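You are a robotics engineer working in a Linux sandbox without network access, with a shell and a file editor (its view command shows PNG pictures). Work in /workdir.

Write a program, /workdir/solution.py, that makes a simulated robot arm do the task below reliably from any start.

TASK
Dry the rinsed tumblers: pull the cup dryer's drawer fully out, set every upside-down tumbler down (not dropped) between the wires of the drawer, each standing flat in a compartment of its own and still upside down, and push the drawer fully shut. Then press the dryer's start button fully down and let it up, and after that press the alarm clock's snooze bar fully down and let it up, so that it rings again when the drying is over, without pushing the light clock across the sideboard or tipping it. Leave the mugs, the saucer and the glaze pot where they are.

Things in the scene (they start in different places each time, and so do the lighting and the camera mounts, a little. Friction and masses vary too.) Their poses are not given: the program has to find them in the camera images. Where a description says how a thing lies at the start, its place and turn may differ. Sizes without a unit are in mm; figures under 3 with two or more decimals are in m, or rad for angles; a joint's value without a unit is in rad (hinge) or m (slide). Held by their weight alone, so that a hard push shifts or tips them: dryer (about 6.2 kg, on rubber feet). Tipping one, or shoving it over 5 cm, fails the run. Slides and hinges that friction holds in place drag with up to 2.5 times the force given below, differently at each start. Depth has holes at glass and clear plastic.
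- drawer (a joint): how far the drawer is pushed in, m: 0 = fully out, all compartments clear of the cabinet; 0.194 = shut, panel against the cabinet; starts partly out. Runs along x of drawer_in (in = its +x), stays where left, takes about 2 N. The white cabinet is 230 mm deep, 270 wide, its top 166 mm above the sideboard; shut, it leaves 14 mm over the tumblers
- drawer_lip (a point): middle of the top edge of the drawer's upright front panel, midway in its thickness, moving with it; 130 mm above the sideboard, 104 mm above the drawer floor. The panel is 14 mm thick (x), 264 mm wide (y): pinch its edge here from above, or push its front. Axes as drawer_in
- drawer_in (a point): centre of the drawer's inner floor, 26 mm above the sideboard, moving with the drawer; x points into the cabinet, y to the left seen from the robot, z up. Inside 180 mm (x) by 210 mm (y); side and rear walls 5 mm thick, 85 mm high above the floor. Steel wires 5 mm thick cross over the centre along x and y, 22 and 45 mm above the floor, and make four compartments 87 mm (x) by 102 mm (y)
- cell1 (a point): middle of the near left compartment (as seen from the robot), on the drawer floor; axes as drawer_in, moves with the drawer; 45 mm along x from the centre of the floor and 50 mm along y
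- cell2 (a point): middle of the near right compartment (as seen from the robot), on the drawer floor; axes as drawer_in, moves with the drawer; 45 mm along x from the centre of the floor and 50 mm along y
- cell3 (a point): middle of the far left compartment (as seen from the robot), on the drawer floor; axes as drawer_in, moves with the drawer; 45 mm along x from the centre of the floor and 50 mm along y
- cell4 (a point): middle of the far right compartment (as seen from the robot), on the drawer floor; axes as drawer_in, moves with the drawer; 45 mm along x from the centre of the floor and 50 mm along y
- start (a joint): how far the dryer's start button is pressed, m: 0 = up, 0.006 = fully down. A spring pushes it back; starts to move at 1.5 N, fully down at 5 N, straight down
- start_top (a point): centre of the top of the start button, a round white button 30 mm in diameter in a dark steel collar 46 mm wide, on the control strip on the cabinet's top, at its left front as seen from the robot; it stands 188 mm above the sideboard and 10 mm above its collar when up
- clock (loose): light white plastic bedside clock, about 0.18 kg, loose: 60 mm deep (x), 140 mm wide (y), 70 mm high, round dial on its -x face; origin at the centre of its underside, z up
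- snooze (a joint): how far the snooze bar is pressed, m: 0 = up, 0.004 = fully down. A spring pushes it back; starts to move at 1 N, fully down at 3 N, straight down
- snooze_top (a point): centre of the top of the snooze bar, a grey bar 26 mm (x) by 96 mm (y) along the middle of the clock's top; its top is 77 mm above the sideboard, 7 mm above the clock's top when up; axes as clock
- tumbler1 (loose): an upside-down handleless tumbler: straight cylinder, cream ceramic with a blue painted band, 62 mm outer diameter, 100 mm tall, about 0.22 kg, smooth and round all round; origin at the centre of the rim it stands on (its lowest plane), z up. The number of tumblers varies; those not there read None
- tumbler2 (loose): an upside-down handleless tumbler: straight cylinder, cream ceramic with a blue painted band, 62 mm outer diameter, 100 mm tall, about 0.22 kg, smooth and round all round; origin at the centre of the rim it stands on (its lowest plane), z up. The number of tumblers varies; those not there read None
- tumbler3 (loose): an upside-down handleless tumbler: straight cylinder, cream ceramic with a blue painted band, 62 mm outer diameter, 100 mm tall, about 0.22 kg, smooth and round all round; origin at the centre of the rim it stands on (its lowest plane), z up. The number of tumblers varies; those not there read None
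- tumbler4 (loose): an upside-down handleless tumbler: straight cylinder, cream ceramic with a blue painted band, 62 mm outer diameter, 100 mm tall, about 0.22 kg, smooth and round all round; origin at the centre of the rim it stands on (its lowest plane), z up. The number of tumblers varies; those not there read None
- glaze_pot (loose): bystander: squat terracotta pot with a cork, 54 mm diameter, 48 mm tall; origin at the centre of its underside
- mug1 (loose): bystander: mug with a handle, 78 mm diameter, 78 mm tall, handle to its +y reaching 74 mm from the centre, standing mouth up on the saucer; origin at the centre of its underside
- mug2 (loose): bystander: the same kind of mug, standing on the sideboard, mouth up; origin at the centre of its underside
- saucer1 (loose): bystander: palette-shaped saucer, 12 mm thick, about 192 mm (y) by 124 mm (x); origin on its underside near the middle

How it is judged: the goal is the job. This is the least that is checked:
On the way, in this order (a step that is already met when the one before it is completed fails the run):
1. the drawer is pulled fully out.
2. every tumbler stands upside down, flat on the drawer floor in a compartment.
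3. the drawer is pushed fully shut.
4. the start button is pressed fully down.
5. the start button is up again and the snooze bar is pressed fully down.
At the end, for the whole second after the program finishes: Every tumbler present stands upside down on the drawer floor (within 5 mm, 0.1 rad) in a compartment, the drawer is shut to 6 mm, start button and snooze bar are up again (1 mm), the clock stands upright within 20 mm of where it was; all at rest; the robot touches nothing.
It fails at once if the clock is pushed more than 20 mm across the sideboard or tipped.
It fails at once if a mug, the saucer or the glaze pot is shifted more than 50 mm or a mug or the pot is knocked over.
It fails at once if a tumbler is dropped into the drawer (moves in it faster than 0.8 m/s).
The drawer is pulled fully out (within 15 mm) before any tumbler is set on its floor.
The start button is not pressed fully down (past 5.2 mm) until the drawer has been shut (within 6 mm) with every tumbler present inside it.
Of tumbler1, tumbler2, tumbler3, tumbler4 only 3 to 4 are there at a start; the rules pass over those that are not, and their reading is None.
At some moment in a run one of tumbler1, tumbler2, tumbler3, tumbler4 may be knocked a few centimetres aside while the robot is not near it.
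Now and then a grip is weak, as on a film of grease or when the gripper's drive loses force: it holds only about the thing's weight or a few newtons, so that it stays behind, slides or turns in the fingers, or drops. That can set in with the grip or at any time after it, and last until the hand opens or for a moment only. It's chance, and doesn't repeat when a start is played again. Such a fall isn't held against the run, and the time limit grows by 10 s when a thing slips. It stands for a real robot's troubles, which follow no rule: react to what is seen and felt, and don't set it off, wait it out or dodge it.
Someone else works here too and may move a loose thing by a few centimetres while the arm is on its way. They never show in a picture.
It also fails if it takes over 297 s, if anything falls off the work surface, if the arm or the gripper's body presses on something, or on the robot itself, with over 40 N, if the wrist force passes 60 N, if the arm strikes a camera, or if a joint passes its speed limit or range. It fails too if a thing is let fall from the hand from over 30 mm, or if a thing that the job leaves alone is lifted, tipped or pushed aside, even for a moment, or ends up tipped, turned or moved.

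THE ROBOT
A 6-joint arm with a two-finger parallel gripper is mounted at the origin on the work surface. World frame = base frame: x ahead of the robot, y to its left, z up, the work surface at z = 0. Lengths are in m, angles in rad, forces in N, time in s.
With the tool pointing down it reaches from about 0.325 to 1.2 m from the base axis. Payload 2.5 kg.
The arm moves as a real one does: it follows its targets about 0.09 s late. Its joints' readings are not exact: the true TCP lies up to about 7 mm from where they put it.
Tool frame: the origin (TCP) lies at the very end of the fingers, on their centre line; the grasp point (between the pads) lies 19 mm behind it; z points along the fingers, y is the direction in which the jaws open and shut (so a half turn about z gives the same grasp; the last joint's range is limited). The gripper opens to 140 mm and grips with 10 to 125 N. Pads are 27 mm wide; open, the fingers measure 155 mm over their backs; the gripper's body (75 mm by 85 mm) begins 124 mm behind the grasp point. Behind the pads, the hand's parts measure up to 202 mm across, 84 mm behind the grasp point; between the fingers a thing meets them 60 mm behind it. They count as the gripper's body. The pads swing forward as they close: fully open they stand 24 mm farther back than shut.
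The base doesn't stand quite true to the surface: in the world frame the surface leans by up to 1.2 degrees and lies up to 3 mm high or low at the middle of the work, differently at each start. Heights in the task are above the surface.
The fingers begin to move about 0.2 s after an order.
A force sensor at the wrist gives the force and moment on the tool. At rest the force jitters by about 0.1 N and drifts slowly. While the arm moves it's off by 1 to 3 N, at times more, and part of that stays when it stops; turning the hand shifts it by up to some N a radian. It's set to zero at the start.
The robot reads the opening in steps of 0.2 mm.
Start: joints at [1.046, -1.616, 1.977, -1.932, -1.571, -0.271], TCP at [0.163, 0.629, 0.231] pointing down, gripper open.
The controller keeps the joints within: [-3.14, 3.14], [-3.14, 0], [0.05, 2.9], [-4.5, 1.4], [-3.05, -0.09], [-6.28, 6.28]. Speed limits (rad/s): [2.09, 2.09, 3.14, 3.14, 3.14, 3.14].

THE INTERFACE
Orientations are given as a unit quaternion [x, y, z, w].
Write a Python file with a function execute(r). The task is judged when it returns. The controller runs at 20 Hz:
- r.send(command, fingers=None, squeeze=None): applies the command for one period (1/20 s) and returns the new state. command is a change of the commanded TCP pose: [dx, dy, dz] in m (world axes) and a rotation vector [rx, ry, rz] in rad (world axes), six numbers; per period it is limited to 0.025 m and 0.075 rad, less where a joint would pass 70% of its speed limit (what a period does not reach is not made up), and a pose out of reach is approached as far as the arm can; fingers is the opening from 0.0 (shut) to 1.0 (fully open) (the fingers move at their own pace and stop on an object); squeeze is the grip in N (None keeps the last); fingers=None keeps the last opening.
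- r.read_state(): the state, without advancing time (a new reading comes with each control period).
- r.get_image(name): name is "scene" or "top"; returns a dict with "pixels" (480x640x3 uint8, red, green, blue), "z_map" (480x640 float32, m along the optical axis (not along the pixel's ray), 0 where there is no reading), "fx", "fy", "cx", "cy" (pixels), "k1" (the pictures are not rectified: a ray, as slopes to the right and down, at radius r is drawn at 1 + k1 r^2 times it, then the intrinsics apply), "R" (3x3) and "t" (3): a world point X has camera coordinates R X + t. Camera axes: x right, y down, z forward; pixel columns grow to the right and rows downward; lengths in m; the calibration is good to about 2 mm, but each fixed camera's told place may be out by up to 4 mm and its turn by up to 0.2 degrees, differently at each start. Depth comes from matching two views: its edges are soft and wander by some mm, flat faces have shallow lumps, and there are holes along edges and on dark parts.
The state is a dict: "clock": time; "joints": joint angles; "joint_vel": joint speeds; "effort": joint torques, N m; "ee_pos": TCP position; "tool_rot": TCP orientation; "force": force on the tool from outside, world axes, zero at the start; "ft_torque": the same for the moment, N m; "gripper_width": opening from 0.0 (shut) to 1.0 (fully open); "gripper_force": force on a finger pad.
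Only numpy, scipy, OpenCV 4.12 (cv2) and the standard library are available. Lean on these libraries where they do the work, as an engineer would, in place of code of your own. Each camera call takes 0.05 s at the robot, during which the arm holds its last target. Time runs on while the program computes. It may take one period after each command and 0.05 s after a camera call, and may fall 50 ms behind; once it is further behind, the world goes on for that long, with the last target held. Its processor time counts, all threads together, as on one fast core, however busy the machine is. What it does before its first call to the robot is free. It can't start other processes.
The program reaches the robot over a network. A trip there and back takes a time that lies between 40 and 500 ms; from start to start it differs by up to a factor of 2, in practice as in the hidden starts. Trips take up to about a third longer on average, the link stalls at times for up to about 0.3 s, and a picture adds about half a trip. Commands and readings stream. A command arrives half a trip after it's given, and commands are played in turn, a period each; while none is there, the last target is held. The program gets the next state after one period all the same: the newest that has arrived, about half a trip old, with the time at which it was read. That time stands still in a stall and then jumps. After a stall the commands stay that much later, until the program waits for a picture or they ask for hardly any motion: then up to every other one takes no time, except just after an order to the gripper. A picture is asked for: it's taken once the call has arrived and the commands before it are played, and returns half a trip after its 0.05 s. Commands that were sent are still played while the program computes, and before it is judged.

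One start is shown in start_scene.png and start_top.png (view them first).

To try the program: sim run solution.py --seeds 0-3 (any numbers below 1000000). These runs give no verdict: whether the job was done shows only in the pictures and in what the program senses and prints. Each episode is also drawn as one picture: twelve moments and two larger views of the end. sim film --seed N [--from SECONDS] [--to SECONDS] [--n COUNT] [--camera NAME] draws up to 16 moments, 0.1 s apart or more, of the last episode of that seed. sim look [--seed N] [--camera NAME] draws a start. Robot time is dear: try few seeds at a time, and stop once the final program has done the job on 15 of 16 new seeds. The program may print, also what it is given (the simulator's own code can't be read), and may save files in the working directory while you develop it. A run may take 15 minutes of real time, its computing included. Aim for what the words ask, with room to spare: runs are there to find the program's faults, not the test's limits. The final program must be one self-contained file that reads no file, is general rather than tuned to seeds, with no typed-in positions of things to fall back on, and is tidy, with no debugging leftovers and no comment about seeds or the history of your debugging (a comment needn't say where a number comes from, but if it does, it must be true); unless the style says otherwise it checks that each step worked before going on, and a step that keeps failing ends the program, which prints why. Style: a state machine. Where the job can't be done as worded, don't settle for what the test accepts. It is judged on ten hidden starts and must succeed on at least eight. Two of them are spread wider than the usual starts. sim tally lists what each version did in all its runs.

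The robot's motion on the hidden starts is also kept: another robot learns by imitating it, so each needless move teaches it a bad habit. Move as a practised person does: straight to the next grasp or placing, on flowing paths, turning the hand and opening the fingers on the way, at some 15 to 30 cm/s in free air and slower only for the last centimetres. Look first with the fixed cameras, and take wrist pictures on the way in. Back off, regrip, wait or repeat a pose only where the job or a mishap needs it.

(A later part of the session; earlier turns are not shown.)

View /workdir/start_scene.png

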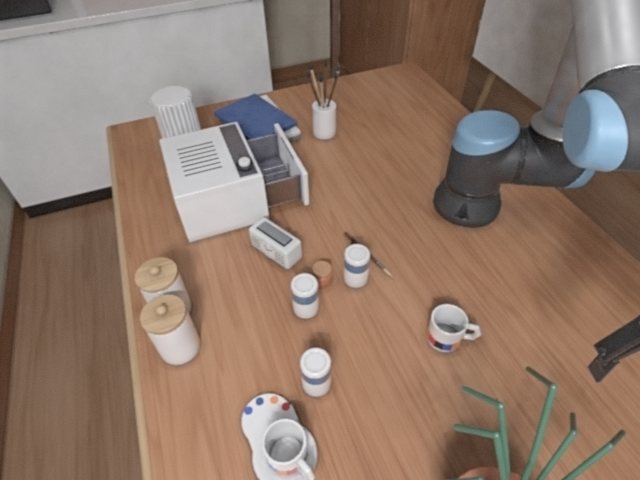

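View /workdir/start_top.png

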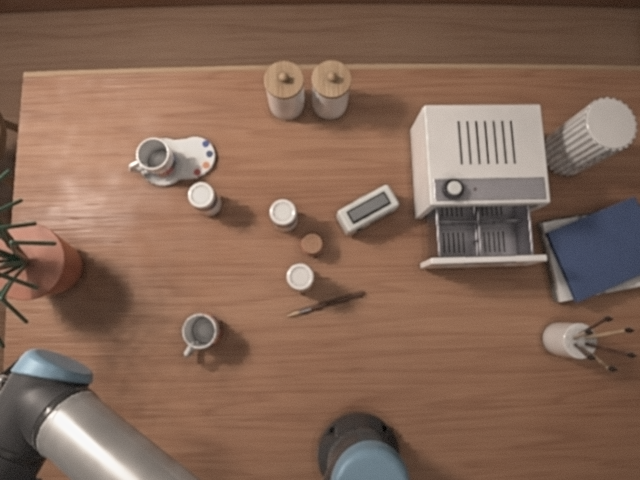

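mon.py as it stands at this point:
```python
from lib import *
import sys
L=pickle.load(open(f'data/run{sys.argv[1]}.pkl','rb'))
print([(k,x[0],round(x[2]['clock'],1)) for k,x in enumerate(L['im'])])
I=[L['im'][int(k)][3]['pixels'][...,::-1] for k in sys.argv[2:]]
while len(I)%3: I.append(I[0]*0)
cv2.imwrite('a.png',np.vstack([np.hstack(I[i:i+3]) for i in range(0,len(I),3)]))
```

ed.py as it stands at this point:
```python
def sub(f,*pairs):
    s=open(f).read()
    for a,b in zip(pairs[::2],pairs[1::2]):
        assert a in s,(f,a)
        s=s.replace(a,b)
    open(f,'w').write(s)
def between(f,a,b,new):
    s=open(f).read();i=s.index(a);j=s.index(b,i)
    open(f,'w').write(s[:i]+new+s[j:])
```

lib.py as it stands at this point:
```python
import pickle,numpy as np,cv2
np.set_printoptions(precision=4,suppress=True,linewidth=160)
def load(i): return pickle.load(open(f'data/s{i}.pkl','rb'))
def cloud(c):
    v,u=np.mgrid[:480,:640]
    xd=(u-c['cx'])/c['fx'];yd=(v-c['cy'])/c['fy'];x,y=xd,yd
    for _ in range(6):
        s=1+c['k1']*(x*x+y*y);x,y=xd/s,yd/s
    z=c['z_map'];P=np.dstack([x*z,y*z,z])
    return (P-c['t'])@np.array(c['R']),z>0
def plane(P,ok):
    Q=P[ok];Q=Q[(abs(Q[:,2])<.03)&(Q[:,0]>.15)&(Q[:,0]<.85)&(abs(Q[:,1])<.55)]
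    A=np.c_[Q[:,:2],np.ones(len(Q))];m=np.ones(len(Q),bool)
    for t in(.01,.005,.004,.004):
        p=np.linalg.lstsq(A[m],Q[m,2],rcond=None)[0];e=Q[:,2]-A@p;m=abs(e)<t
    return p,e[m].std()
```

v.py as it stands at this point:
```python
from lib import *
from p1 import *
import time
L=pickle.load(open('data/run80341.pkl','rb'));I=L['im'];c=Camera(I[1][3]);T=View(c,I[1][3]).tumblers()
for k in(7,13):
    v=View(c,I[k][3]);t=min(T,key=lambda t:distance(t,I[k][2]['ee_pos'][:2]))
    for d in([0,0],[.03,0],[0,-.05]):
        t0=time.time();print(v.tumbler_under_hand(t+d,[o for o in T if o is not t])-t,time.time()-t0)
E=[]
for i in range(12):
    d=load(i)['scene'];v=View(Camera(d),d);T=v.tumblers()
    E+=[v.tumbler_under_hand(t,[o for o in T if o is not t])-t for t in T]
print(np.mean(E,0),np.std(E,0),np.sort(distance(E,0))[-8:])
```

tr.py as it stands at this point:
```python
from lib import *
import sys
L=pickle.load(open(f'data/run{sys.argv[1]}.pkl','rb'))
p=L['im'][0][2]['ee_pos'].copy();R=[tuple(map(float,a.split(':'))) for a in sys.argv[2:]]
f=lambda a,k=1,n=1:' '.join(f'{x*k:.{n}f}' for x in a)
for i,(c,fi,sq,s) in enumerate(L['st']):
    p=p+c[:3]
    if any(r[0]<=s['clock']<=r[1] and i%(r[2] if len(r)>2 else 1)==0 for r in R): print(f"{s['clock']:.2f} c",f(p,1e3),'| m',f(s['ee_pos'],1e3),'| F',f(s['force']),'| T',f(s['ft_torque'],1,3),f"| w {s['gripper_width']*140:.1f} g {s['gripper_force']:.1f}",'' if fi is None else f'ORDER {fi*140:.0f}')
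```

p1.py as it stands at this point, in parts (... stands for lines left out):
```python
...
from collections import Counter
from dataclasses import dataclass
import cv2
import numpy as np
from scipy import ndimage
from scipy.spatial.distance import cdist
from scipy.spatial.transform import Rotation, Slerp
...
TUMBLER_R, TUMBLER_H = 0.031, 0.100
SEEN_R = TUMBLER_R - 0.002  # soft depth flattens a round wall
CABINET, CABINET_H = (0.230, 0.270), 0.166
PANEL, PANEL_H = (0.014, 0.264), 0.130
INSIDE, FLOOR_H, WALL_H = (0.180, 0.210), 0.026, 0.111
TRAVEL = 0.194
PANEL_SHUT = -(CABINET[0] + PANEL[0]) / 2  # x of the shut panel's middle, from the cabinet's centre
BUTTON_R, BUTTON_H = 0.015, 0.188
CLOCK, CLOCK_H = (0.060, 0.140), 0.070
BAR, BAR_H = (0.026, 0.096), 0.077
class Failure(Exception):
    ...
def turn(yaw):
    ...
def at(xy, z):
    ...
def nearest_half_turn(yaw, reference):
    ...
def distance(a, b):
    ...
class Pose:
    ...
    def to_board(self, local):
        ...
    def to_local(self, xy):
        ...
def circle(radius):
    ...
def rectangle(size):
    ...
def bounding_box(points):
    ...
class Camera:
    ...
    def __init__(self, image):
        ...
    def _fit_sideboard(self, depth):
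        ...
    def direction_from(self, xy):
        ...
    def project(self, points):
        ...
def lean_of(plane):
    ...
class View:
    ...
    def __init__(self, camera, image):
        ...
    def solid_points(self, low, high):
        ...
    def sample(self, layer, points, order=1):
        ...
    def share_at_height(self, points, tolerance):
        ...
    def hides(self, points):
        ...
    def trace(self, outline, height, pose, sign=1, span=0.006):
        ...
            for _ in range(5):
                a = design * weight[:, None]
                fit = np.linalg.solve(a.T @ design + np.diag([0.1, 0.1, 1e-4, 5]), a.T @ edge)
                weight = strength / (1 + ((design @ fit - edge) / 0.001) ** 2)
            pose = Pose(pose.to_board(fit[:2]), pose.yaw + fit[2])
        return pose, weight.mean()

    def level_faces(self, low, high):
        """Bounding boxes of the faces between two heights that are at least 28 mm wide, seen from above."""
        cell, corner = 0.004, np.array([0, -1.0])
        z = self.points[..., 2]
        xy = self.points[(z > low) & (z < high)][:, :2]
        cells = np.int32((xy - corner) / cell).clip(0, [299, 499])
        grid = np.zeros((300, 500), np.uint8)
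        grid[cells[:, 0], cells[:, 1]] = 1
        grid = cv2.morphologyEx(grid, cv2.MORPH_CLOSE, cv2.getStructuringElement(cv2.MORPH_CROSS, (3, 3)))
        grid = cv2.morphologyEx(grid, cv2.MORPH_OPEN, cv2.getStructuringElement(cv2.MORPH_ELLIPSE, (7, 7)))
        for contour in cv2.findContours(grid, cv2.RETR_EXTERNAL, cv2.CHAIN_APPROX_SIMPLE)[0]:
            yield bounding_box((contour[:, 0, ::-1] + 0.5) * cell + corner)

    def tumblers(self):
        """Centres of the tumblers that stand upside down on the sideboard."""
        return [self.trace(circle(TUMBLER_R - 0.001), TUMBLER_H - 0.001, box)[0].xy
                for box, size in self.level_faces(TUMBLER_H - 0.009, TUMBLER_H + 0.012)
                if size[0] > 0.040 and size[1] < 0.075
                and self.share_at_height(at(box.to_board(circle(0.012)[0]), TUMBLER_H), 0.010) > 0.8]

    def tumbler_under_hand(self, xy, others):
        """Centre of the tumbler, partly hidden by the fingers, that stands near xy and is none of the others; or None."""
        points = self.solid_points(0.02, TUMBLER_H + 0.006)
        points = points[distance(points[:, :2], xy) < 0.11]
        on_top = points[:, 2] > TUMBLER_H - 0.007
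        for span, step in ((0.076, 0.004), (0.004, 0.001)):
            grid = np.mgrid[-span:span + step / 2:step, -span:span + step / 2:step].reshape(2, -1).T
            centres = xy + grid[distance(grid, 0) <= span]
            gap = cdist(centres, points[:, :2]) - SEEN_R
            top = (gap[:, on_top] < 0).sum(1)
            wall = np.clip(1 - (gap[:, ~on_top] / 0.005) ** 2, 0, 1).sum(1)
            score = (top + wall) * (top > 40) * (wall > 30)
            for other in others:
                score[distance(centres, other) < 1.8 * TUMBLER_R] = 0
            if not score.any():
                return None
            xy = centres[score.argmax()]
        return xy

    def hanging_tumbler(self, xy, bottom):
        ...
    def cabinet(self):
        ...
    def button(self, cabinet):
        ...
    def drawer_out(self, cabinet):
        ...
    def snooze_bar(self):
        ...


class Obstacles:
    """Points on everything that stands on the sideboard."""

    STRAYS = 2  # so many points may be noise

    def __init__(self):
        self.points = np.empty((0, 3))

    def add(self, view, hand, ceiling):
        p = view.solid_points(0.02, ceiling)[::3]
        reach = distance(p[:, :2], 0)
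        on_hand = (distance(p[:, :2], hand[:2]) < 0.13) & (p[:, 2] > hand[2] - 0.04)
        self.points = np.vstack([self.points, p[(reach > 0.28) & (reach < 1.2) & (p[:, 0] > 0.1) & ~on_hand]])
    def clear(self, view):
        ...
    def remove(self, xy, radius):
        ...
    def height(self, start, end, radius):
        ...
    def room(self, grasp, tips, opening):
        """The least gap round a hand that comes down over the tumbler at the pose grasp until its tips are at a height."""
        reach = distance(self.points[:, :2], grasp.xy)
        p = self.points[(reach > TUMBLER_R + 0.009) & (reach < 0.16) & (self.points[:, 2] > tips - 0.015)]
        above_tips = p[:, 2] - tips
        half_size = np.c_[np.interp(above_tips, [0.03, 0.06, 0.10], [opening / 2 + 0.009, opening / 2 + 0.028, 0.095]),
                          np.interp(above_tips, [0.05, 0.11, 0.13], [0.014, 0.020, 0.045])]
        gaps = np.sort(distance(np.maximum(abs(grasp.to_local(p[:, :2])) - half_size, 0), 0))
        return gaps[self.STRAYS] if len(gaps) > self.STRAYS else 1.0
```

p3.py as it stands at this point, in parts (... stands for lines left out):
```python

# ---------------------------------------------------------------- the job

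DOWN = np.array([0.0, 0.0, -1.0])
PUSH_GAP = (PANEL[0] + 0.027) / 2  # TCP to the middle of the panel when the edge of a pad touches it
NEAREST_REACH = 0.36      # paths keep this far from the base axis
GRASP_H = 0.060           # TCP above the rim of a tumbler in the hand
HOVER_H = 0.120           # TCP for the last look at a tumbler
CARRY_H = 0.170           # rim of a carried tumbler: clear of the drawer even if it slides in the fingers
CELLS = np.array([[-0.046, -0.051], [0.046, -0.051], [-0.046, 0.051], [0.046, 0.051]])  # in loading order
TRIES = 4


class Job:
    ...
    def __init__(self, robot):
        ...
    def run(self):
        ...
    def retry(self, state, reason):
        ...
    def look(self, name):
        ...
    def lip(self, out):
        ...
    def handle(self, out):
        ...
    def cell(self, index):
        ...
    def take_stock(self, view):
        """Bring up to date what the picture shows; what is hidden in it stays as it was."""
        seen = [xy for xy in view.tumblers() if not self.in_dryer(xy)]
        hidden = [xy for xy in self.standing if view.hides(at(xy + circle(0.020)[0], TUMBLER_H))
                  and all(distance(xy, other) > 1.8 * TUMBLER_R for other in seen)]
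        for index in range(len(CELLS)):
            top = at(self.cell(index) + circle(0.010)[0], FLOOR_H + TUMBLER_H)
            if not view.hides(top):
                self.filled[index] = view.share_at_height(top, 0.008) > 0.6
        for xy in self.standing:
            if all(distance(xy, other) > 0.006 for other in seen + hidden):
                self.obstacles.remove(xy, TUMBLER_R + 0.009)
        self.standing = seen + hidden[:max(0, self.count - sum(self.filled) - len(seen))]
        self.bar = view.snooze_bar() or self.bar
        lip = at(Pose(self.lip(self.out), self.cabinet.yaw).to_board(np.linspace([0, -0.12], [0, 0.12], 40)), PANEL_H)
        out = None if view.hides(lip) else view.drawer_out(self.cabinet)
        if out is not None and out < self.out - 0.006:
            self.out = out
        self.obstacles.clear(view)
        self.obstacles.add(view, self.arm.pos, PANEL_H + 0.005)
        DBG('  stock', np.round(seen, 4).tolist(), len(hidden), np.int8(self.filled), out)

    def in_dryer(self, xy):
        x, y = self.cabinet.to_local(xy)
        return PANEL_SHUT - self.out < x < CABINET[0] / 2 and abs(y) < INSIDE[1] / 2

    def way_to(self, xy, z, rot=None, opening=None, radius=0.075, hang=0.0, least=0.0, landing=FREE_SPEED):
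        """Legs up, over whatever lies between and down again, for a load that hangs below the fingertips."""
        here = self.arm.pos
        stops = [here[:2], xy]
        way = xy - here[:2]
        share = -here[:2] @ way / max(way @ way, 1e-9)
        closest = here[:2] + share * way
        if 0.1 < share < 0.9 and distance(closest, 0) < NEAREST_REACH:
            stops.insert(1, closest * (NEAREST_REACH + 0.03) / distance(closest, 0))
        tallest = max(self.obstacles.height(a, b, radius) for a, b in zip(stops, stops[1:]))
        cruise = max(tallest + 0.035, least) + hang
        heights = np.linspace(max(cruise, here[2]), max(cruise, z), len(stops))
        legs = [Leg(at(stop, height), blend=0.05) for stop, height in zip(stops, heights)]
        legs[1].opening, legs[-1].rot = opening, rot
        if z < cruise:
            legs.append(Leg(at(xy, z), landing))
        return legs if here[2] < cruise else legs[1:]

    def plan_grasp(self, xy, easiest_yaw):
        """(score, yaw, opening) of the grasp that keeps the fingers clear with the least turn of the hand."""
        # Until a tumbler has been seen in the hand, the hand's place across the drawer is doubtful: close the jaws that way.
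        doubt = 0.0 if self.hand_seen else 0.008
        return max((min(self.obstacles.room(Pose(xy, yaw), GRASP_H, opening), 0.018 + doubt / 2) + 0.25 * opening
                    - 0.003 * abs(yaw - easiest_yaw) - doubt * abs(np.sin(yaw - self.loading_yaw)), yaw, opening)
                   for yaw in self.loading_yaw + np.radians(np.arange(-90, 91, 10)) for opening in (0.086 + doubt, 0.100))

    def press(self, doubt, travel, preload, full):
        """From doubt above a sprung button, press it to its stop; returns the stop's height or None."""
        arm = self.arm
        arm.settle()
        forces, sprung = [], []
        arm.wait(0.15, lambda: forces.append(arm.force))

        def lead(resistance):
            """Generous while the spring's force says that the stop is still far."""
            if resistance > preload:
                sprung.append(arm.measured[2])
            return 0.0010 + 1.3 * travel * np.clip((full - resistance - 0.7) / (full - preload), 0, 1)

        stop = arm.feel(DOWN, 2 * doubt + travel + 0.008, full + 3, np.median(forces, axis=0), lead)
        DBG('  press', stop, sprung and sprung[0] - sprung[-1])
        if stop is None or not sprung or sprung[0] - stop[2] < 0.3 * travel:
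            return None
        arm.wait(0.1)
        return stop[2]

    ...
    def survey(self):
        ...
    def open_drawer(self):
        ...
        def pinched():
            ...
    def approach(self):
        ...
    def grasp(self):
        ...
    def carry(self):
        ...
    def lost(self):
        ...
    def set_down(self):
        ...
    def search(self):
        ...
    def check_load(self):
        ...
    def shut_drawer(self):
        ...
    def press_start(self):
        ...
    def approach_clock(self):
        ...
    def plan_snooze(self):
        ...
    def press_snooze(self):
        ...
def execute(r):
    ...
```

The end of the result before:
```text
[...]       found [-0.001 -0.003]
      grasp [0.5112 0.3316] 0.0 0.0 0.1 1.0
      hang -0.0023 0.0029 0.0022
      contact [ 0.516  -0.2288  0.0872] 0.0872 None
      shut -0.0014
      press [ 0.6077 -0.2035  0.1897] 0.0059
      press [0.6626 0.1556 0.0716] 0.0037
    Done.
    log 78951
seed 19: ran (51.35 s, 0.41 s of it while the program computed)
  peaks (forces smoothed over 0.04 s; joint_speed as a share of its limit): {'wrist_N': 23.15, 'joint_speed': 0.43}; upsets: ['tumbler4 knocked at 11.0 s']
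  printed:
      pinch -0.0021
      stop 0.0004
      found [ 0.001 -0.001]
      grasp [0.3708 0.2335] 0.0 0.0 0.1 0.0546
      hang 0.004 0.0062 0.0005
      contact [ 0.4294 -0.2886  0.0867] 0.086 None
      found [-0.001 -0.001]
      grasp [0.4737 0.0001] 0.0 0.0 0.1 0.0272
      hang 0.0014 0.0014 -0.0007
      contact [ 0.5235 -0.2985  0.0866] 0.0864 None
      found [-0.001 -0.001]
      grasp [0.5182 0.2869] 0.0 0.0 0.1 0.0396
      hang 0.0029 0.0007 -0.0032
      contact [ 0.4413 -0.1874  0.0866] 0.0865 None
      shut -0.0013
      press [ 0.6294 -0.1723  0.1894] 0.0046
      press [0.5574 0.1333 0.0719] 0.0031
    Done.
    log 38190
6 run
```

```bash
cd /workdir; sed -n '/^seed 18: ran/,/log 78951/p' o.txt | cut -c1-200; python3 mon.py 78951 0 1 4 7 8 11
```

View /workdir/a.png

```text
seed 18: ran (70.43 s, 0.7 s of it while the program computed)
  peaks (forces smoothed over 0.04 s; joint_speed as a share of its limit): {'wrist_N': 24.58, 'joint_speed': 0.42}; upsets: ['tumbler2 knocked at 7.0 s', 'tumbler1 was moved 35 mm at 12.0 s']
  printed:
    > survey 0.0
      survey Pose(xy=array([ 0.6809, -0.2962]), yaw=np.float64(-0.097699955752476)) 0.0797 [[0.6025, 0.3681], [0.5103, 0.3305], [0.4662, 0.2488], [0.4627, 0.0789]]
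    > open_drawer 0.475
      pinch -0.0045
      stop 0.0017
    > approach 9.5333
      found [-0.025 -0.038]
      stock [[0.6029, 0.3677]] 1 [0 0 0 0] None
    > grasp 12.2417
      grasp [0.4377 0.0409] 0.0 0.0 0.1 1.0
    > carry 13.7833
      stock [[0.6031, 0.3679]] 0 [0 0 0 0] 0.1952
      hang 0.0009 0.0071 -0.0016
    > set_down 16.4167
      contact [ 0.4112 -0.3209  0.087 ] 0.086 None
    > approach 18.9333
      found [ 0.    -0.002]
      stock [] 1 [1 0 0 0] None
    > grasp 22.4917
      grasp [0.6031 0.3679] 0.0 0.0 0.1 0.0454
    > carry 23.825
      stock [] 0 [1 0 0 0] 0.195
      hang -0.0013 -0.0008 -0.0012
    > set_down 27.5667
      contact [ 0.5049 -0.3301  0.0876] 0.0865 None
    > approach 30.0583
    > search 30.0583
      stock [] 0 [1 1 0 0] 0.1949
      stock [] 0 [1 1 0 0] 0.1929
      stock [] 0 [1 1 0 0] 0.1949
      stock [] 0 [1 1 0 0] None
    Trying again: a tumbler stands upside down neither on the sideboard nor in the drawer.
    > search 33.0667
      stock [] 0 [1 1 0 0] 0.1951
      stock [[0.51, 0.3308], [0.496, 0.265]] 0 [1 1 0 0] None
    > approach 33.6083
      found [0.001 0.   ]
      stock [] 0 [1 1 0 0] 0.1952
    > grasp 36.55
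      grasp [0.496 0.265] 1.2217 1.2217 0.1 0.0625
    > carry 37.875
      stock [[0.5112, 0.3316]] 0 [1 1 0 0] None
      hang 0.0025 -0.0028 0.0002
    > set_down 40.9
      contact [ 0.4195 -0.2193  0.0873] 0.0871 None
    > approach 43.5583
      found [-0.001 -0.003]
      stock [] 1 [1 1 1 0] 0.195
    > grasp 46.7
      grasp [0.5112 0.3316] 0.0 0.0 0.1 1.0
    > carry 48.05
      stock [] 0 [1 1 1 0] 0.1945
      hang -0.0023 0.0029 0.0022
    > set_down 51.3833
      contact [ 0.516  -0.2288  0.0872] 0.0872 None
    > approach 54.0833
    > check_load 54.0833
      stock [] 0 [1 1 1 1] 0.195
    > shut_drawer 55.9917
      shut -0.0014
    > press_start 59.5417
      press [ 0.6077 -0.2035  0.1897] 0.0059
    > approach_clock 63.1333
    > press_snooze 65.4917
      press [0.6626 0.1556 0.0716] 0.0037
    Done.
    log 78951
[(0, 'top', 0.2), (1, 'scene', 0.4), (2, 'scene', 5.6), (3, 'scene', 12.2), (4, 'scene', 16.4), (5, 'scene', 22.5), (6, 'scene', 27.6), (7, 'scene', 31.2), (8, 'top', 31.4), (9, 'scene', 32.8), (10, 'top', 33.1), (11, 'scene', 33.4), (12, 'top', 33.6), (13, 'scene', 36.5), (14, 'scene', 40.9), (15, 'scene', 46.7), (16, 'scene', 51.4), (17, 'scene', 56.0), (18, 'scene', 65.5)]
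```

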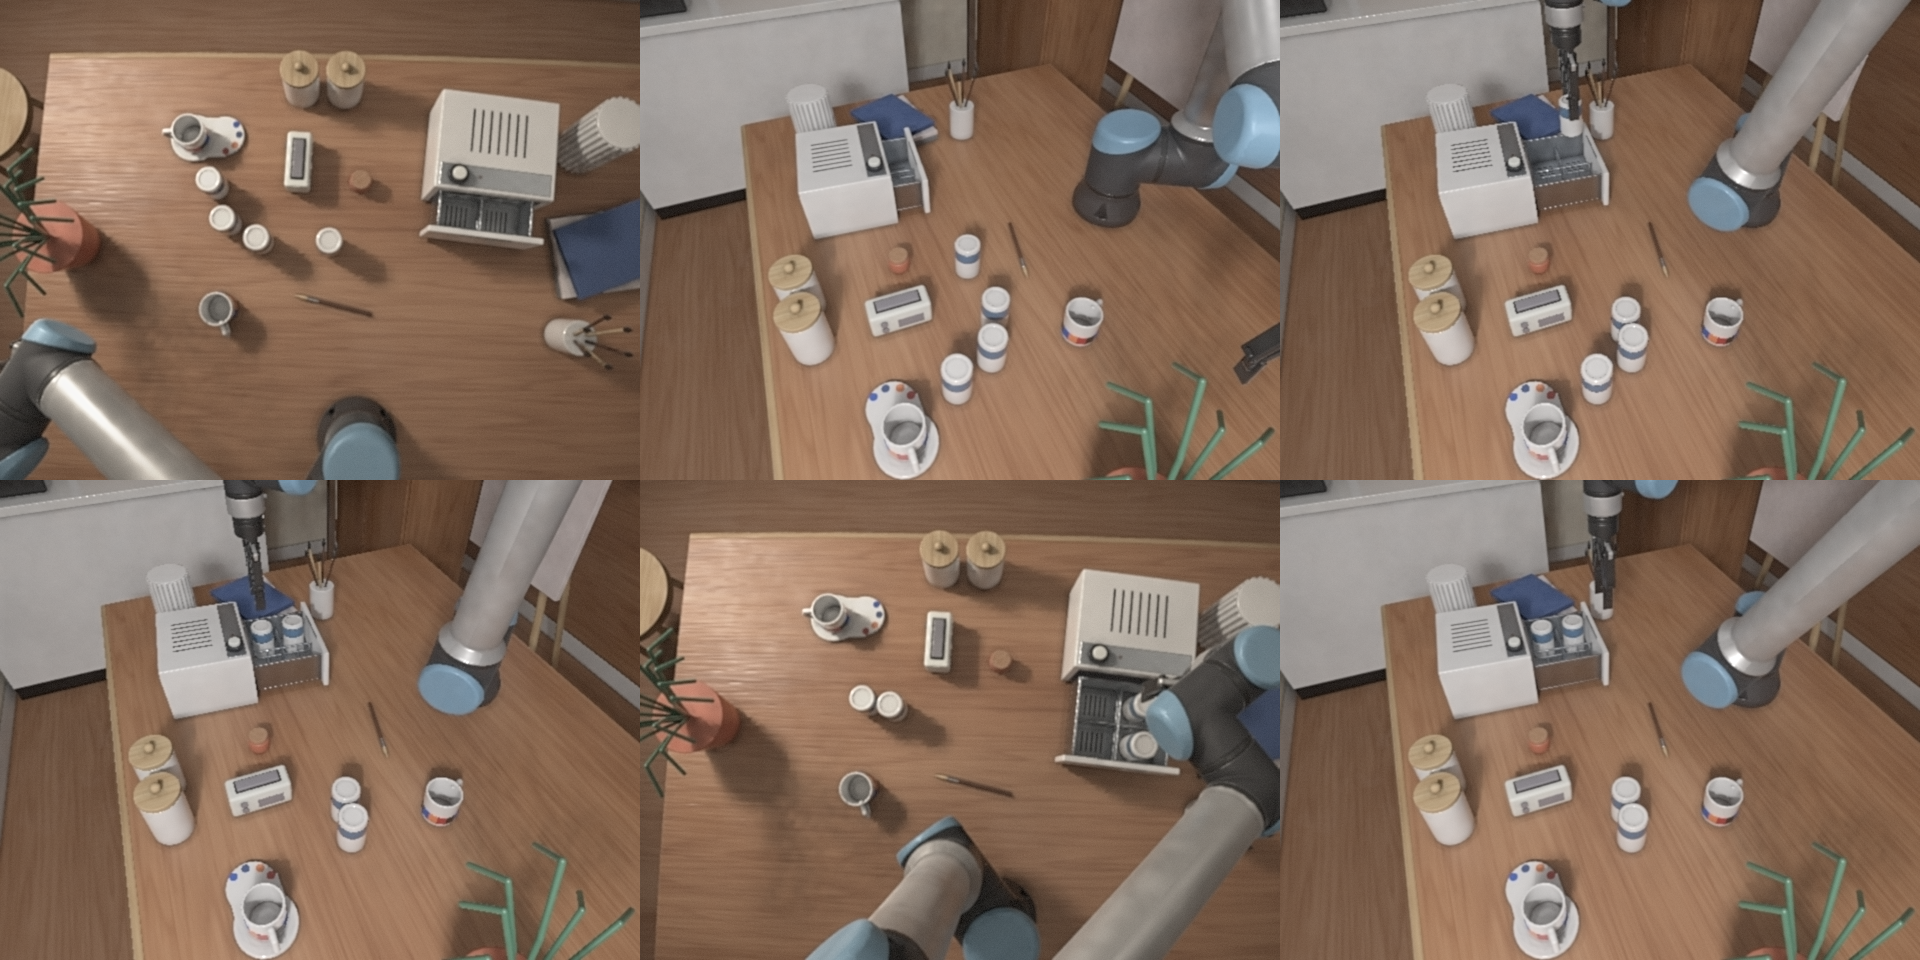

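```bash
cd /workdir; cp p1.py p1old.py; python3 - <<'E'
from ed import *
between('p1.py','    def level_faces','    def tumbler_under_hand','''    def plan(self, low, high):
        """Map, seen from above, of the faces between two heights that are at least 28 mm wide."""
        z = self.points[..., 2]
        grid = np.zeros(MAP_SHAPE, np.uint8)
        cells = np.int32((self.points[(z > low) & (z < high)][:, :2] - MAP_CORNER) / MAP_CELL)
        grid[tuple(cells.clip(0, np.subtract(MAP_SHAPE, 1)).T)] = 1
        grid = cv2.morphologyEx(grid, cv2.MORPH_CLOSE, cv2.getStructuringElement(cv2.MORPH_CROSS, (3, 3)))
        return cv2.morphologyEx(grid, cv2.MORPH_OPEN, cv2.getStructuringElement(cv2.MORPH_ELLIPSE, (7, 7)))

    def level_faces(self, low, high):
        """Bounding boxes of the faces between two heights."""
        for contour in cv2.findContours(self.plan(low, high), cv2.RETR_EXTERNAL, cv2.CHAIN_APPROX_SIMPLE)[0]:
            yield bounding_box((contour[:, 0, ::-1] + 0.5) * MAP_CELL + MAP_CORNER)

    def tumblers(self):
        """Centres of the tumblers that stand upside down on the sideboard, also where they touch each other."""
        grid = np.float32(self.plan(TUMBLER_H - 0.009, TUMBLER_H + 0.012))
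        radius = np.hypot(*np.mgrid[-11:12, -11:12]) * MAP_CELL
        disc, ring = (cv2.filter2D(grid, -1, np.float32(mask / mask.sum()))
                      for mask in (radius < SEEN_R, abs(radius - TUMBLER_R - 0.009) < 0.004))
        score, found = disc * (ring < 0.3), []
        while score.max() > 0.55:
            peak = cv2.minMaxLoc(score)[3]
            cv2.circle(score, peak, int(1.7 * TUMBLER_R / MAP_CELL), 0, -1)
            xy = (np.array(peak[::-1]) + 0.5) * MAP_CELL + MAP_CORNER
            if self.share_at_height(at(xy + circle(0.012)[0], TUMBLER_H), 0.010) > 0.8:
                found.append(self.trace(circle(TUMBLER_R - 0.001), TUMBLER_H - 0.001, Pose(xy))[0].xy)
        return found

''')
sub('p1.py','- seeing\n','- seeing\n\nMAP_CELL, MAP_CORNER, MAP_SHAPE = 0.004, (0.0, -1.0), (300, 500)\n\n')
sub('p3.py','HOVER_H = 0.120','HOVER_H = 0.116',
'''        for xy in self.standing:
            if all(distance(xy, other) > 0.006 for other in seen + hidden):
''','''        for xy in self.standing:
            if all(distance(xy, other) > 0.006 for other in seen + hidden):
''')
E
cat > v.py <<'E'
from lib import *
import p1,p1old,glob,time
from p1 import distance,at
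n=0;E=[];tt=0
for f in sorted(glob.glob('data/*.pkl')):
    L=pickle.load(open(f,'rb'));I=L['im'] if 'im' in L else [(k,0,L['s'],L[k]) for k in('top','scene')]
    C={x[0]:p1.Camera(x[3]) for x in I[:2]}
    for k,x in enumerate(I):
        v=p1.View(C[x[0]],x[3]);t=time.time();a=v.tumblers();tt+=time.time()-t;b=p1old.View(C[x[0]],x[3]).tumblers();n+=1
        d=lambda A,B:[p.round(3) for p in A if min([distance(p,q) for q in B]+[1])>.004]
        if d(a,b) or d(b,a):print(f,k,x[0],'new',d(a,b),'old',d(b,a),'hand',x[2]['ee_pos'].round(2))
print(n,tt/n)
E
python3 v.py; python3 tr.py 78951 11.6:12.3
```

```text
data/run18064.pkl 3 scene new [array([ 0.266, -0.482])] old [] hand [ 0.52 -0.04  0.16]
data/run18064.pkl 11 scene new [array([ 0.439, -0.201])] old [] hand [ 0.34 -0.28  0.1 ]
data/run22473.pkl 2 scene new [array([ 0.265, -0.48 ])] old [] hand [ 0.5  -0.19  0.11]
data/run22473.pkl 4 scene new [array([ 0.265, -0.479])] old [] hand [ 0.48 -0.24  0.22]
data/run22473.pkl 6 scene new [array([ 0.253, -0.471])] old [] hand [ 0.58 -0.26  0.22]
data/run22473.pkl 7 scene new [array([ 0.26 , -0.472])] old [] hand [0.37 0.44 0.17]
data/run22473.pkl 10 scene new [array([ 0.264, -0.48 ])] old [] hand [0.37 0.43 0.17]
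data/run22473.pkl 11 scene new [array([ 0.249, -0.473])] old [] hand [ 0.49 -0.15  0.22]
data/run22473.pkl 12 scene new [array([ 0.494, -0.102])] old [] hand [ 0.4  -0.19  0.11]
data/run22473.pkl 13 scene new [array([ 0.262, -0.481])] old [] hand [ 0.7  -0.02  0.2 ]
data/run32942.pkl 3 scene new [array([0.446, 0.229]), array([ 0.246, -0.47 ])] old [] hand [0.45 0.23 0.12]
data/run35434.pkl 10 scene new [array([ 0.434, -0.149])] old [] hand [ 0.51 -0.19  0.22]
data/run38190.pkl 1 scene new [array([ 0.263, -0.481])] old [] hand [0.16 0.63 0.23]
data/run38190.pkl 2 scene new [array([ 0.261, -0.479])] old [] hand [ 0.47 -0.24  0.1 ]
data/run38190.pkl 3 scene new [array([ 0.262, -0.484])] old [] hand [0.37 0.23 0.12]
data/run38190.pkl 4 scene new [array([ 0.262, -0.48 ])] old [] hand [ 0.43 -0.29  0.21]
data/run38190.pkl 6 scene new [array([ 0.26 , -0.478])] old [] hand [ 0.52 -0.31  0.21]
data/run38190.pkl 7 scene new [array([ 0.261, -0.474]), array([0.517, 0.287])] old [] hand [0.52 0.28 0.12]
data/run38190.pkl 8 scene new [array([ 0.255, -0.483])] old [] hand [ 0.44 -0.2   0.21]
data/run38190.pkl 9 scene new [array([ 0.446, -0.15 ])] old [] hand [ 0.35 -0.24  0.1 ]
data/run42789.pkl 1 scene new [array([ 0.268, -0.483])] old [] hand [0.16 0.63 0.23]
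data/run42789.pkl 8 scene new [array([ 0.268, -0.482])] old [] hand [ 0.48 -0.16  0.22]
data/run42789.pkl 10 scene new [array([ 0.484, -0.111])] old [] hand [ 0.57 -0.16  0.22]
data/run48135.pkl 11 scene new [array([ 0.548, -0.131])] old [] hand [ 0.38 -0.24  0.11]
data/run48240.pkl 11 scene new [array([ 0.522, -0.131])] old [] hand [ 0.44 -0.23  0.11]
data/run62489.pkl 7 scene new [array([0.509, 0.36 ])] old [] hand [0.51 0.35 0.12]
data/run62489.pkl 9 scene new [array([0.549, 0.043]), array([ 0.387, -0.153])] old [] hand [0.56 0.04 0.12]
data/run62489.pkl 10 scene new [array([ 0.398, -0.174])] old [] hand [ 0.48 -0.22  0.21]
data/run62489.pkl 11 scene new [array([ 0.399, -0.172])] old [] hand [ 0.3  -0.25  0.1 ]
data/run67581.pkl 4 scene new [array([ 0.266, -0.485])] old [] hand [ 0.51 -0.26  0.22]
data/run67581.pkl 5 scene new [array([0.565, 0.205])] old [] hand [0.57 0.2  0.12]
data/run67581.pkl 6 scene new [array([ 0.267, -0.481])] old [] hand [ 0.6  -0.26  0.22]
data/run67581.pkl 9 scene new [array([ 0.511, -0.122])] old [] hand [ 0.42 -0.22  0.11]
data/run67818.pkl 1 scene new [array([ 0.243, -0.477])] old [] hand [0.16 0.63 0.23]
data/run67818.pkl 4 scene new [array([ 0.252, -0.476])] old [] hand [ 0.45 -0.24  0.22]
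data/run67818.pkl 6 scene new [array([ 0.255, -0.484])] old [] hand [ 0.54 -0.25  0.22]
data/run67818.pkl 8 scene new [array([ 0.257, -0.477])] old [] hand [ 0.45 -0.15  0.22]
data/run71952.pkl 10 scene new [array([ 0.405, -0.19 ])] old [] hand [ 0.51 -0.24  0.22]
data/run76171.pkl 2 scene new [array([ 0.254, -0.475])] old [] hand [ 0.51 -0.23  0.11]
data/run76171.pkl 6 scene new [array([ 0.256, -0.473])] old [] hand [ 0.53 -0.29  0.22]
data/run76171.pkl 7 scene new [array([ 0.255, -0.473])] old [] hand [0.47 0.38 0.17]
data/run76171.pkl 9 scene new [array([ 0.459, -0.135])] old [] hand [ 0.36 -0.23  0.11]
data/run76171.pkl 10 scene new [array([ 0.253, -0.475])] old [] hand [ 0.67 -0.01  0.14]
data/run78951.pkl 3 scene new [array([0.511, 0.334]), array([0.497, 0.268])] old [] hand [0.46 0.08 0.12]
data/run78951.pkl 4 scene new [array([0.497, 0.268]), array([0.511, 0.334])] old [] hand [ 0.41 -0.32  0.22]
data/run78951.pkl 5 scene new [array([0.51 , 0.333]), array([0.496, 0.266])] old [] hand [0.6  0.36 0.12]
data/run78951.pkl 6 scene new [array([0.497, 0.268]), array([0.511, 0.334])] old [] hand [ 0.5  -0.34  0.22]
data/run78951.pkl 7 scene new [array([0.497, 0.268]), array([0.51 , 0.334])] old [] hand [ 0.5  -0.34  0.21]
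data/run78951.pkl 8 top new [array([0.51 , 0.331]), array([0.496, 0.265])] old [] hand [ 0.5  -0.34  0.21]
data/run78951.pkl 9 scene new [array([0.511, 0.334]), array([0.497, 0.268])] old [] hand [ 0.33 -0.27  0.21]
data/run78951.pkl 10 top new [array([0.496, 0.265]), array([0.51 , 0.331])] old [] hand [ 0.33 -0.27  0.21]
data/run78951.pkl 11 scene new [array([0.497, 0.268]), array([0.511, 0.334])] old [] hand [ 0.33 -0.27  0.21]
data/run78951.pkl 13 scene new [array([0.511, 0.334]), array([0.497, 0.268])] old [] hand [0.5  0.26 0.12]
data/run78951.pkl 15 scene new [array([0.515, 0.331])] old [] hand [0.51 0.33 0.12]
data/run78951.pkl 16 scene new [array([ 0.435, -0.185])] old [] hand [ 0.51 -0.23  0.22]
data/run78951.pkl 17 scene new [array([ 0.421, -0.171])] old [] hand [ 0.33 -0.27  0.1 ]
data/run79816.pkl 11 scene new [array([ 0.411, -0.123])] old [array([ 0.412, -0.118])] hand [ 0.35 -0.23  0.1 ]
data/run80341.pkl 13 scene new [array([0.439, 0.214])] old [] hand [0.44 0.21 0.14]
data/run85677.pkl 2 scene new [array([ 0.262, -0.479])] old [] hand [ 0.52 -0.22  0.1 ]
data/run85677.pkl 3 scene new [array([ 0.252, -0.472])] old [] hand [0.34 0.17 0.17]
data/run85677.pkl 8 scene new [array([ 0.251, -0.472])] old [] hand [ 0.49 -0.17  0.22]
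data/run91010.pkl 9 scene new [array([ 0.465, -0.209])] old [] hand [ 0.37 -0.29  0.11]
data/s5.pkl 1 scene new [array([ 0.268, -0.483])] old [] hand [0.16 0.63 0.23]
data/s7.pkl 1 scene new [array([ 0.243, -0.477])] old [] hand [0.16 0.63 0.23]
278 0.018031442765709307
11.61 c 458.7 65.9 155.0 | m 445.1 16.6 163.5 | F 0.8 1.0 1.1 | T -0.009 0.029 -0.000 | w 100.0 g 0.0 
11.67 c 460.3 71.1 149.5 | m 449.2 31.4 163.5 | F 0.2 0.9 1.7 | T 0.113 0.012 -0.003 | w 100.0 g 0.0 
11.72 c 461.5 75.0 142.3 | m 452.5 42.8 162.9 | F 1.3 1.5 0.3 | T 0.166 -0.013 0.016 | w 100.0 g 0.0 
11.78 c 462.4 77.6 134.3 | m 455.6 53.8 160.7 | F 0.9 1.0 1.4 | T 0.174 -0.006 -0.010 | w 100.0 g 0.0 
11.82 c 462.8 78.6 127.6 | m 457.5 60.3 157.9 | F 0.4 1.3 0.8 | T 0.145 -0.002 -0.003 | w 100.0 g 0.0 
11.86 c 462.9 79.0 122.9 | m 459.1 65.7 154.2 | F -0.1 1.3 1.0 | T 0.138 -0.017 -0.002 | w 100.0 g 0.0 
11.92 c 463.0 79.1 120.0 | m 460.8 71.6 147.3 | F 0.3 1.4 -0.3 | T 0.125 -0.002 -0.014 | w 100.0 g 0.0 
11.96 c 463.0 79.1 119.0 | m 461.7 74.7 141.3 | F 0.2 0.9 -0.4 | T 0.119 -0.024 -0.010 | w 100.0 g 0.0 
12.28 c 462.5 78.3 119.0 | m 462.9 79.2 118.9 | F 0.2 -0.5 -0.3 | T -0.038 0.037 0.004 | w 100.0 g 0.0 ORDER 100
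```

```bash
cd /workdir; python3 - <<'E'
from ed import *
between('p1.py','        grid = np.float32(self.plan(TUMBLER_H','        while score.max()','''        radius = np.hypot(*np.mgrid[-11:12, -11:12]) * MAP_CELL

        def cover(mask, below, above):
            return cv2.filter2D(self.plan(TUMBLER_H - below, TUMBLER_H + above), cv2.CV_32F, np.float32(mask / mask.sum()))

        disc = cover(radius < SEEN_R, 0.009, 0.012)
        surround = cover(abs(radius - TUMBLER_R - 0.010) < 0.004, 0.018, 0.035)
        score, found = disc * (surround < 0.3), []
''')
sub('p1.py','''            if self.share_at_height(at(xy + circle(0.012)[0], TUMBLER_H), 0.010) > 0.8:
''','''            top = at(xy + circle(0.012)[0], TUMBLER_H)
            red, blue = (np.median(self.sample(layer, top, 0)) for layer in (self.colour[..., 0], self.whiteness))
            if self.share_at_height(top, 0.010) > 0.8 and 0.65 * red < blue < 1.25 * red:
''','opening / 2 + 0.028, 0.095]','opening / 2 + 0.028, 0.070 + opening / 4]')
sub('p3.py','abs(y) < INSIDE[1] / 2','abs(y) < PANEL[1] / 2','radius=0.075, hang','radius=0.085, hang')
between('p3.py','        return max((min(self.obstacles.room(Pose(xy, yaw)','    def press(','''        # A wide opening forgives a tumbler that is moved at the last moment.
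        openings = {0.086 + doubt: 0.0, 0.100: 0.0035, 0.126: 0.0045}
        near = self.obstacles.near(xy)
        return max((min(near.room(Pose(xy, yaw), GRASP_H, opening), 0.018 + doubt / 2) + merit
                    - 0.003 * abs(yaw - easiest_yaw) - doubt * abs(np.sin(yaw - self.loading_yaw)), yaw, opening)
                   for yaw in self.loading_yaw + np.radians(np.arange(-90, 91, 10)) for opening, merit in openings.items())

''')
sub('p1.py','''    def __init__(self):
        self.points = np.empty((0, 3))
''','''    def __init__(self, points=()):
        self.points = np.reshape(points, (-1, 3))

    def near(self, xy):
        return Obstacles(self.points[distance(self.points[:, :2], xy) < 0.16])
''','(reach > TUMBLER_R + 0.009) & (reach < 0.16) &','(reach > TUMBLER_R + 0.009) &')
E
python3 v.py | grep -v 78951; cat p3.py | sed -n 30,125p
```

```text
data/run18064.pkl 3 scene new [array([ 0.266, -0.482])] old [] hand [ 0.52 -0.04  0.16]
data/run22473.pkl 2 scene new [array([ 0.265, -0.48 ])] old [] hand [ 0.5  -0.19  0.11]
data/run22473.pkl 4 scene new [array([ 0.265, -0.479])] old [] hand [ 0.48 -0.24  0.22]
data/run22473.pkl 6 scene new [array([ 0.253, -0.471])] old [] hand [ 0.58 -0.26  0.22]
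data/run22473.pkl 7 scene new [array([ 0.26 , -0.472])] old [] hand [0.37 0.44 0.17]
data/run22473.pkl 10 scene new [array([ 0.264, -0.48 ])] old [] hand [0.37 0.43 0.17]
data/run22473.pkl 11 scene new [array([ 0.249, -0.473])] old [] hand [ 0.49 -0.15  0.22]
data/run22473.pkl 12 scene new [array([ 0.494, -0.102])] old [] hand [ 0.4  -0.19  0.11]
data/run22473.pkl 13 scene new [array([ 0.262, -0.481])] old [] hand [ 0.7  -0.02  0.2 ]
data/run32942.pkl 3 scene new [array([0.447, 0.23 ]), array([ 0.246, -0.47 ])] old [] hand [0.45 0.23 0.12]
data/run35434.pkl 10 scene new [array([ 0.433, -0.136])] old [] hand [ 0.51 -0.19  0.22]
data/run38190.pkl 1 scene new [array([ 0.263, -0.481])] old [] hand [0.16 0.63 0.23]
data/run38190.pkl 2 scene new [array([ 0.261, -0.479])] old [] hand [ 0.47 -0.24  0.1 ]
data/run38190.pkl 3 scene new [array([ 0.262, -0.484])] old [] hand [0.37 0.23 0.12]
data/run38190.pkl 4 scene new [array([ 0.262, -0.48 ])] old [] hand [ 0.43 -0.29  0.21]
data/run38190.pkl 6 scene new [array([ 0.26 , -0.478])] old [] hand [ 0.52 -0.31  0.21]
data/run38190.pkl 7 scene new [array([ 0.261, -0.474]), array([0.517, 0.287])] old [] hand [0.52 0.28 0.12]
data/run38190.pkl 8 scene new [array([ 0.255, -0.483])] old [] hand [ 0.44 -0.2   0.21]
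data/run38190.pkl 9 scene new [array([ 0.446, -0.15 ])] old [] hand [ 0.35 -0.24  0.1 ]
data/run42789.pkl 1 scene new [array([ 0.268, -0.483])] old [] hand [0.16 0.63 0.23]
data/run42789.pkl 8 scene new [array([ 0.268, -0.482])] old [] hand [ 0.48 -0.16  0.22]
data/run48135.pkl 11 scene new [array([ 0.547, -0.125])] old [] hand [ 0.38 -0.24  0.11]
data/run48240.pkl 11 scene new [array([ 0.522, -0.131])] old [] hand [ 0.44 -0.23  0.11]
data/run62489.pkl 7 scene new [array([0.509, 0.36 ])] old [] hand [0.51 0.35 0.12]
data/run62489.pkl 9 scene new [array([0.549, 0.043]), array([ 0.376, -0.141])] old [] hand [0.56 0.04 0.12]
data/run62489.pkl 10 scene new [array([ 0.397, -0.163])] old [] hand [ 0.48 -0.22  0.21]
data/run62489.pkl 11 scene new [array([ 0.402, -0.15 ])] old [] hand [ 0.3  -0.25  0.1 ]
data/run67581.pkl 4 scene new [array([ 0.266, -0.485])] old [] hand [ 0.51 -0.26  0.22]
data/run67581.pkl 5 scene new [array([0.565, 0.205])] old [] hand [0.57 0.2  0.12]
data/run67581.pkl 6 scene new [array([ 0.267, -0.481])] old [] hand [ 0.6  -0.26  0.22]
data/run67581.pkl 9 scene new [array([ 0.511, -0.119])] old [] hand [ 0.42 -0.22  0.11]
data/run67818.pkl 1 scene new [array([ 0.243, -0.477])] old [] hand [0.16 0.63 0.23]
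data/run67818.pkl 4 scene new [array([ 0.252, -0.476])] old [] hand [ 0.45 -0.24  0.22]
data/run67818.pkl 6 scene new [array([ 0.255, -0.484])] old [] hand [ 0.54 -0.25  0.22]
data/run67818.pkl 8 scene new [array([ 0.257, -0.477])] old [] hand [ 0.45 -0.15  0.22]
data/run71952.pkl 10 scene new [array([ 0.425, -0.192])] old [] hand [ 0.51 -0.24  0.22]
data/run76171.pkl 2 scene new [array([ 0.254, -0.475])] old [] hand [ 0.51 -0.23  0.11]
data/run76171.pkl 6 scene new [array([ 0.258, -0.467])] old [] hand [ 0.53 -0.29  0.22]
data/run76171.pkl 7 scene new [array([ 0.255, -0.473])] old [] hand [0.47 0.38 0.17]
data/run76171.pkl 9 scene new [array([ 0.458, -0.138])] old [] hand [ 0.36 -0.23  0.11]
data/run76171.pkl 10 scene new [array([ 0.253, -0.475])] old [] hand [ 0.67 -0.01  0.14]
data/run79816.pkl 11 scene new [] old [array([ 0.412, -0.118])] hand [ 0.35 -0.23  0.1 ]
data/run80341.pkl 13 scene new [array([0.439, 0.214])] old [] hand [0.44 0.21 0.14]
data/run85677.pkl 2 scene new [array([ 0.262, -0.479])] old [] hand [ 0.52 -0.22  0.1 ]
data/run85677.pkl 3 scene new [array([ 0.252, -0.472])] old [] hand [0.34 0.17 0.17]
data/run85677.pkl 8 scene new [array([ 0.251, -0.472])] old [] hand [ 0.49 -0.17  0.22]
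data/run91010.pkl 9 scene new [array([ 0.468, -0.202])] old [] hand [ 0.37 -0.29  0.11]
data/s5.pkl 1 scene new [array([ 0.268, -0.483])] old [] hand [0.16 0.63 0.23]
data/s7.pkl 1 scene new [array([ 0.243, -0.477])] old [] hand [0.16 0.63 0.23]
278 0.018018550152401273
            state = state()

    # ------------------------------------------------------------ helpers

    def retry(self, state, reason):
        self.setbacks[reason] += 1
        if self.setbacks[reason] >= TRIES:
            raise Failure(f"{reason}, {TRIES} times")
        print(f"Trying again: {reason}.")
        return state

    def look(self, name):
        view = View(self.cameras[name], self.robot.get_image(name))
        self.arm.state = self.robot.read_state()
        return view

    def lip(self, out):
        return self.cabinet.to_board([PANEL_SHUT - out, 0])

    def handle(self, out):
        """Where the hand works the panel."""
        return self.cabinet.to_board([PANEL_SHUT - out, self.side])

    def cell(self, index):
        return self.cabinet.to_board(CELLS[index] + [(INSIDE[0] - CABINET[0]) / 2 - self.out, 0])

    def take_stock(self, view):
        """Bring up to date what the picture shows; what is hidden in it stays as it was."""
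        seen = [xy for xy in view.tumblers() if not self.in_dryer(xy)]
        hidden = [xy for xy in self.standing if view.hides(at(xy + circle(0.020)[0], TUMBLER_H))
                  and all(distance(xy, other) > 1.8 * TUMBLER_R for other in seen)]
        for index in range(len(CELLS)):
            top = at(self.cell(index) + circle(0.010)[0], FLOOR_H + TUMBLER_H)
            if not view.hides(top):
                self.filled[index] = view.share_at_height(top, 0.008) > 0.6
        for xy in self.standing:
            if all(distance(xy, other) > 0.006 for other in seen + hidden):
                self.obstacles.remove(xy, TUMBLER_R + 0.009)
        self.standing = seen + hidden[:max(0, self.count - sum(self.filled) - len(seen))]
        self.bar = view.snooze_bar() or self.bar
        lip = at(Pose(self.lip(self.out), self.cabinet.yaw).to_board(np.linspace([0, -0.12], [0, 0.12], 40)), PANEL_H)
        out = None if view.hides(lip) else view.drawer_out(self.cabinet)
        if out is not None and out < self.out - 0.006:
            self.out = out
        self.obstacles.clear(view)
        self.obstacles.add(view, self.arm.pos, PANEL_H + 0.005)
        DBG('  stock', np.round(seen, 4).tolist(), len(hidden), np.int8(self.filled), out)

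    def in_dryer(self, xy):
        x, y = self.cabinet.to_local(xy)
        return PANEL_SHUT - self.out < x < CABINET[0] / 2 and abs(y) < PANEL[1] / 2

    def way_to(self, xy, z, rot=None, opening=None, radius=0.085, hang=0.0, least=0.0, landing=FREE_SPEED):
        """Legs up, over whatever lies between and down again, for a load that hangs below the fingertips."""
        here = self.arm.pos
        stops = [here[:2], xy]
        way = xy - here[:2]
        share = -here[:2] @ way / max(way @ way, 1e-9)
        closest = here[:2] + share * way
        if 0.1 < share < 0.9 and distance(closest, 0) < NEAREST_REACH:
            stops.insert(1, closest * (NEAREST_REACH + 0.03) / distance(closest, 0))
        tallest = max(self.obstacles.height(a, b, radius) for a, b in zip(stops, stops[1:]))
        cruise = max(tallest + 0.035, least) + hang
        heights = np.linspace(max(cruise, here[2]), max(cruise, z), len(stops))
        legs = [Leg(at(stop, height), blend=0.05) for stop, height in zip(stops, heights)]
        legs[1].opening, legs[-1].rot = opening, rot
        if z < cruise:
            legs.append(Leg(at(xy, z), landing))
        return legs if here[2] < cruise else legs[1:]

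    def plan_grasp(self, xy, easiest_yaw):
        """(score, yaw, opening) of the grasp that keeps the fingers clear with the least turn of the hand."""
        # Until a tumbler has been seen in the hand, the hand's place across the drawer is doubtful: close the jaws that way.
        doubt = 0.0 if self.hand_seen else 0.008
        # A wide opening forgives a tumbler that is moved at the last moment.
        openings = {0.086 + doubt: 0.0, 0.100: 0.0035, 0.126: 0.0045}
        near = self.obstacles.near(xy)
        return max((min(near.room(Pose(xy, yaw), GRASP_H, opening), 0.018 + doubt / 2) + merit
                    - 0.003 * abs(yaw - easiest_yaw) - doubt * abs(np.sin(yaw - self.loading_yaw)), yaw, opening)
                   for yaw in self.loading_yaw + np.radians(np.arange(-90, 91, 10)) for opening, merit in openings.items())

    def press(self, doubt, travel, preload, full):
        """From doubt above a sprung button, press it to its stop; returns the stop's height or None."""
        arm = self.arm
        arm.settle()
        forces, sprung = [], []
        arm.wait(0.15, lambda: forces.append(arm.force))

        def lead(resistance):
            """Generous while the spring's force says that the stop is still far."""
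            if resistance > preload:
                sprung.append(arm.measured[2])
            return 0.0010 + 1.3 * travel * np.clip((full - resistance - 0.7) / (full - preload), 0, 1)

        stop = arm.feel(DOWN, 2 * doubt + travel + 0.008, full + 3, np.median(forces, axis=0), lead)
        DBG('  press', stop, sprung and sprung[0] - sprung[-1])
```

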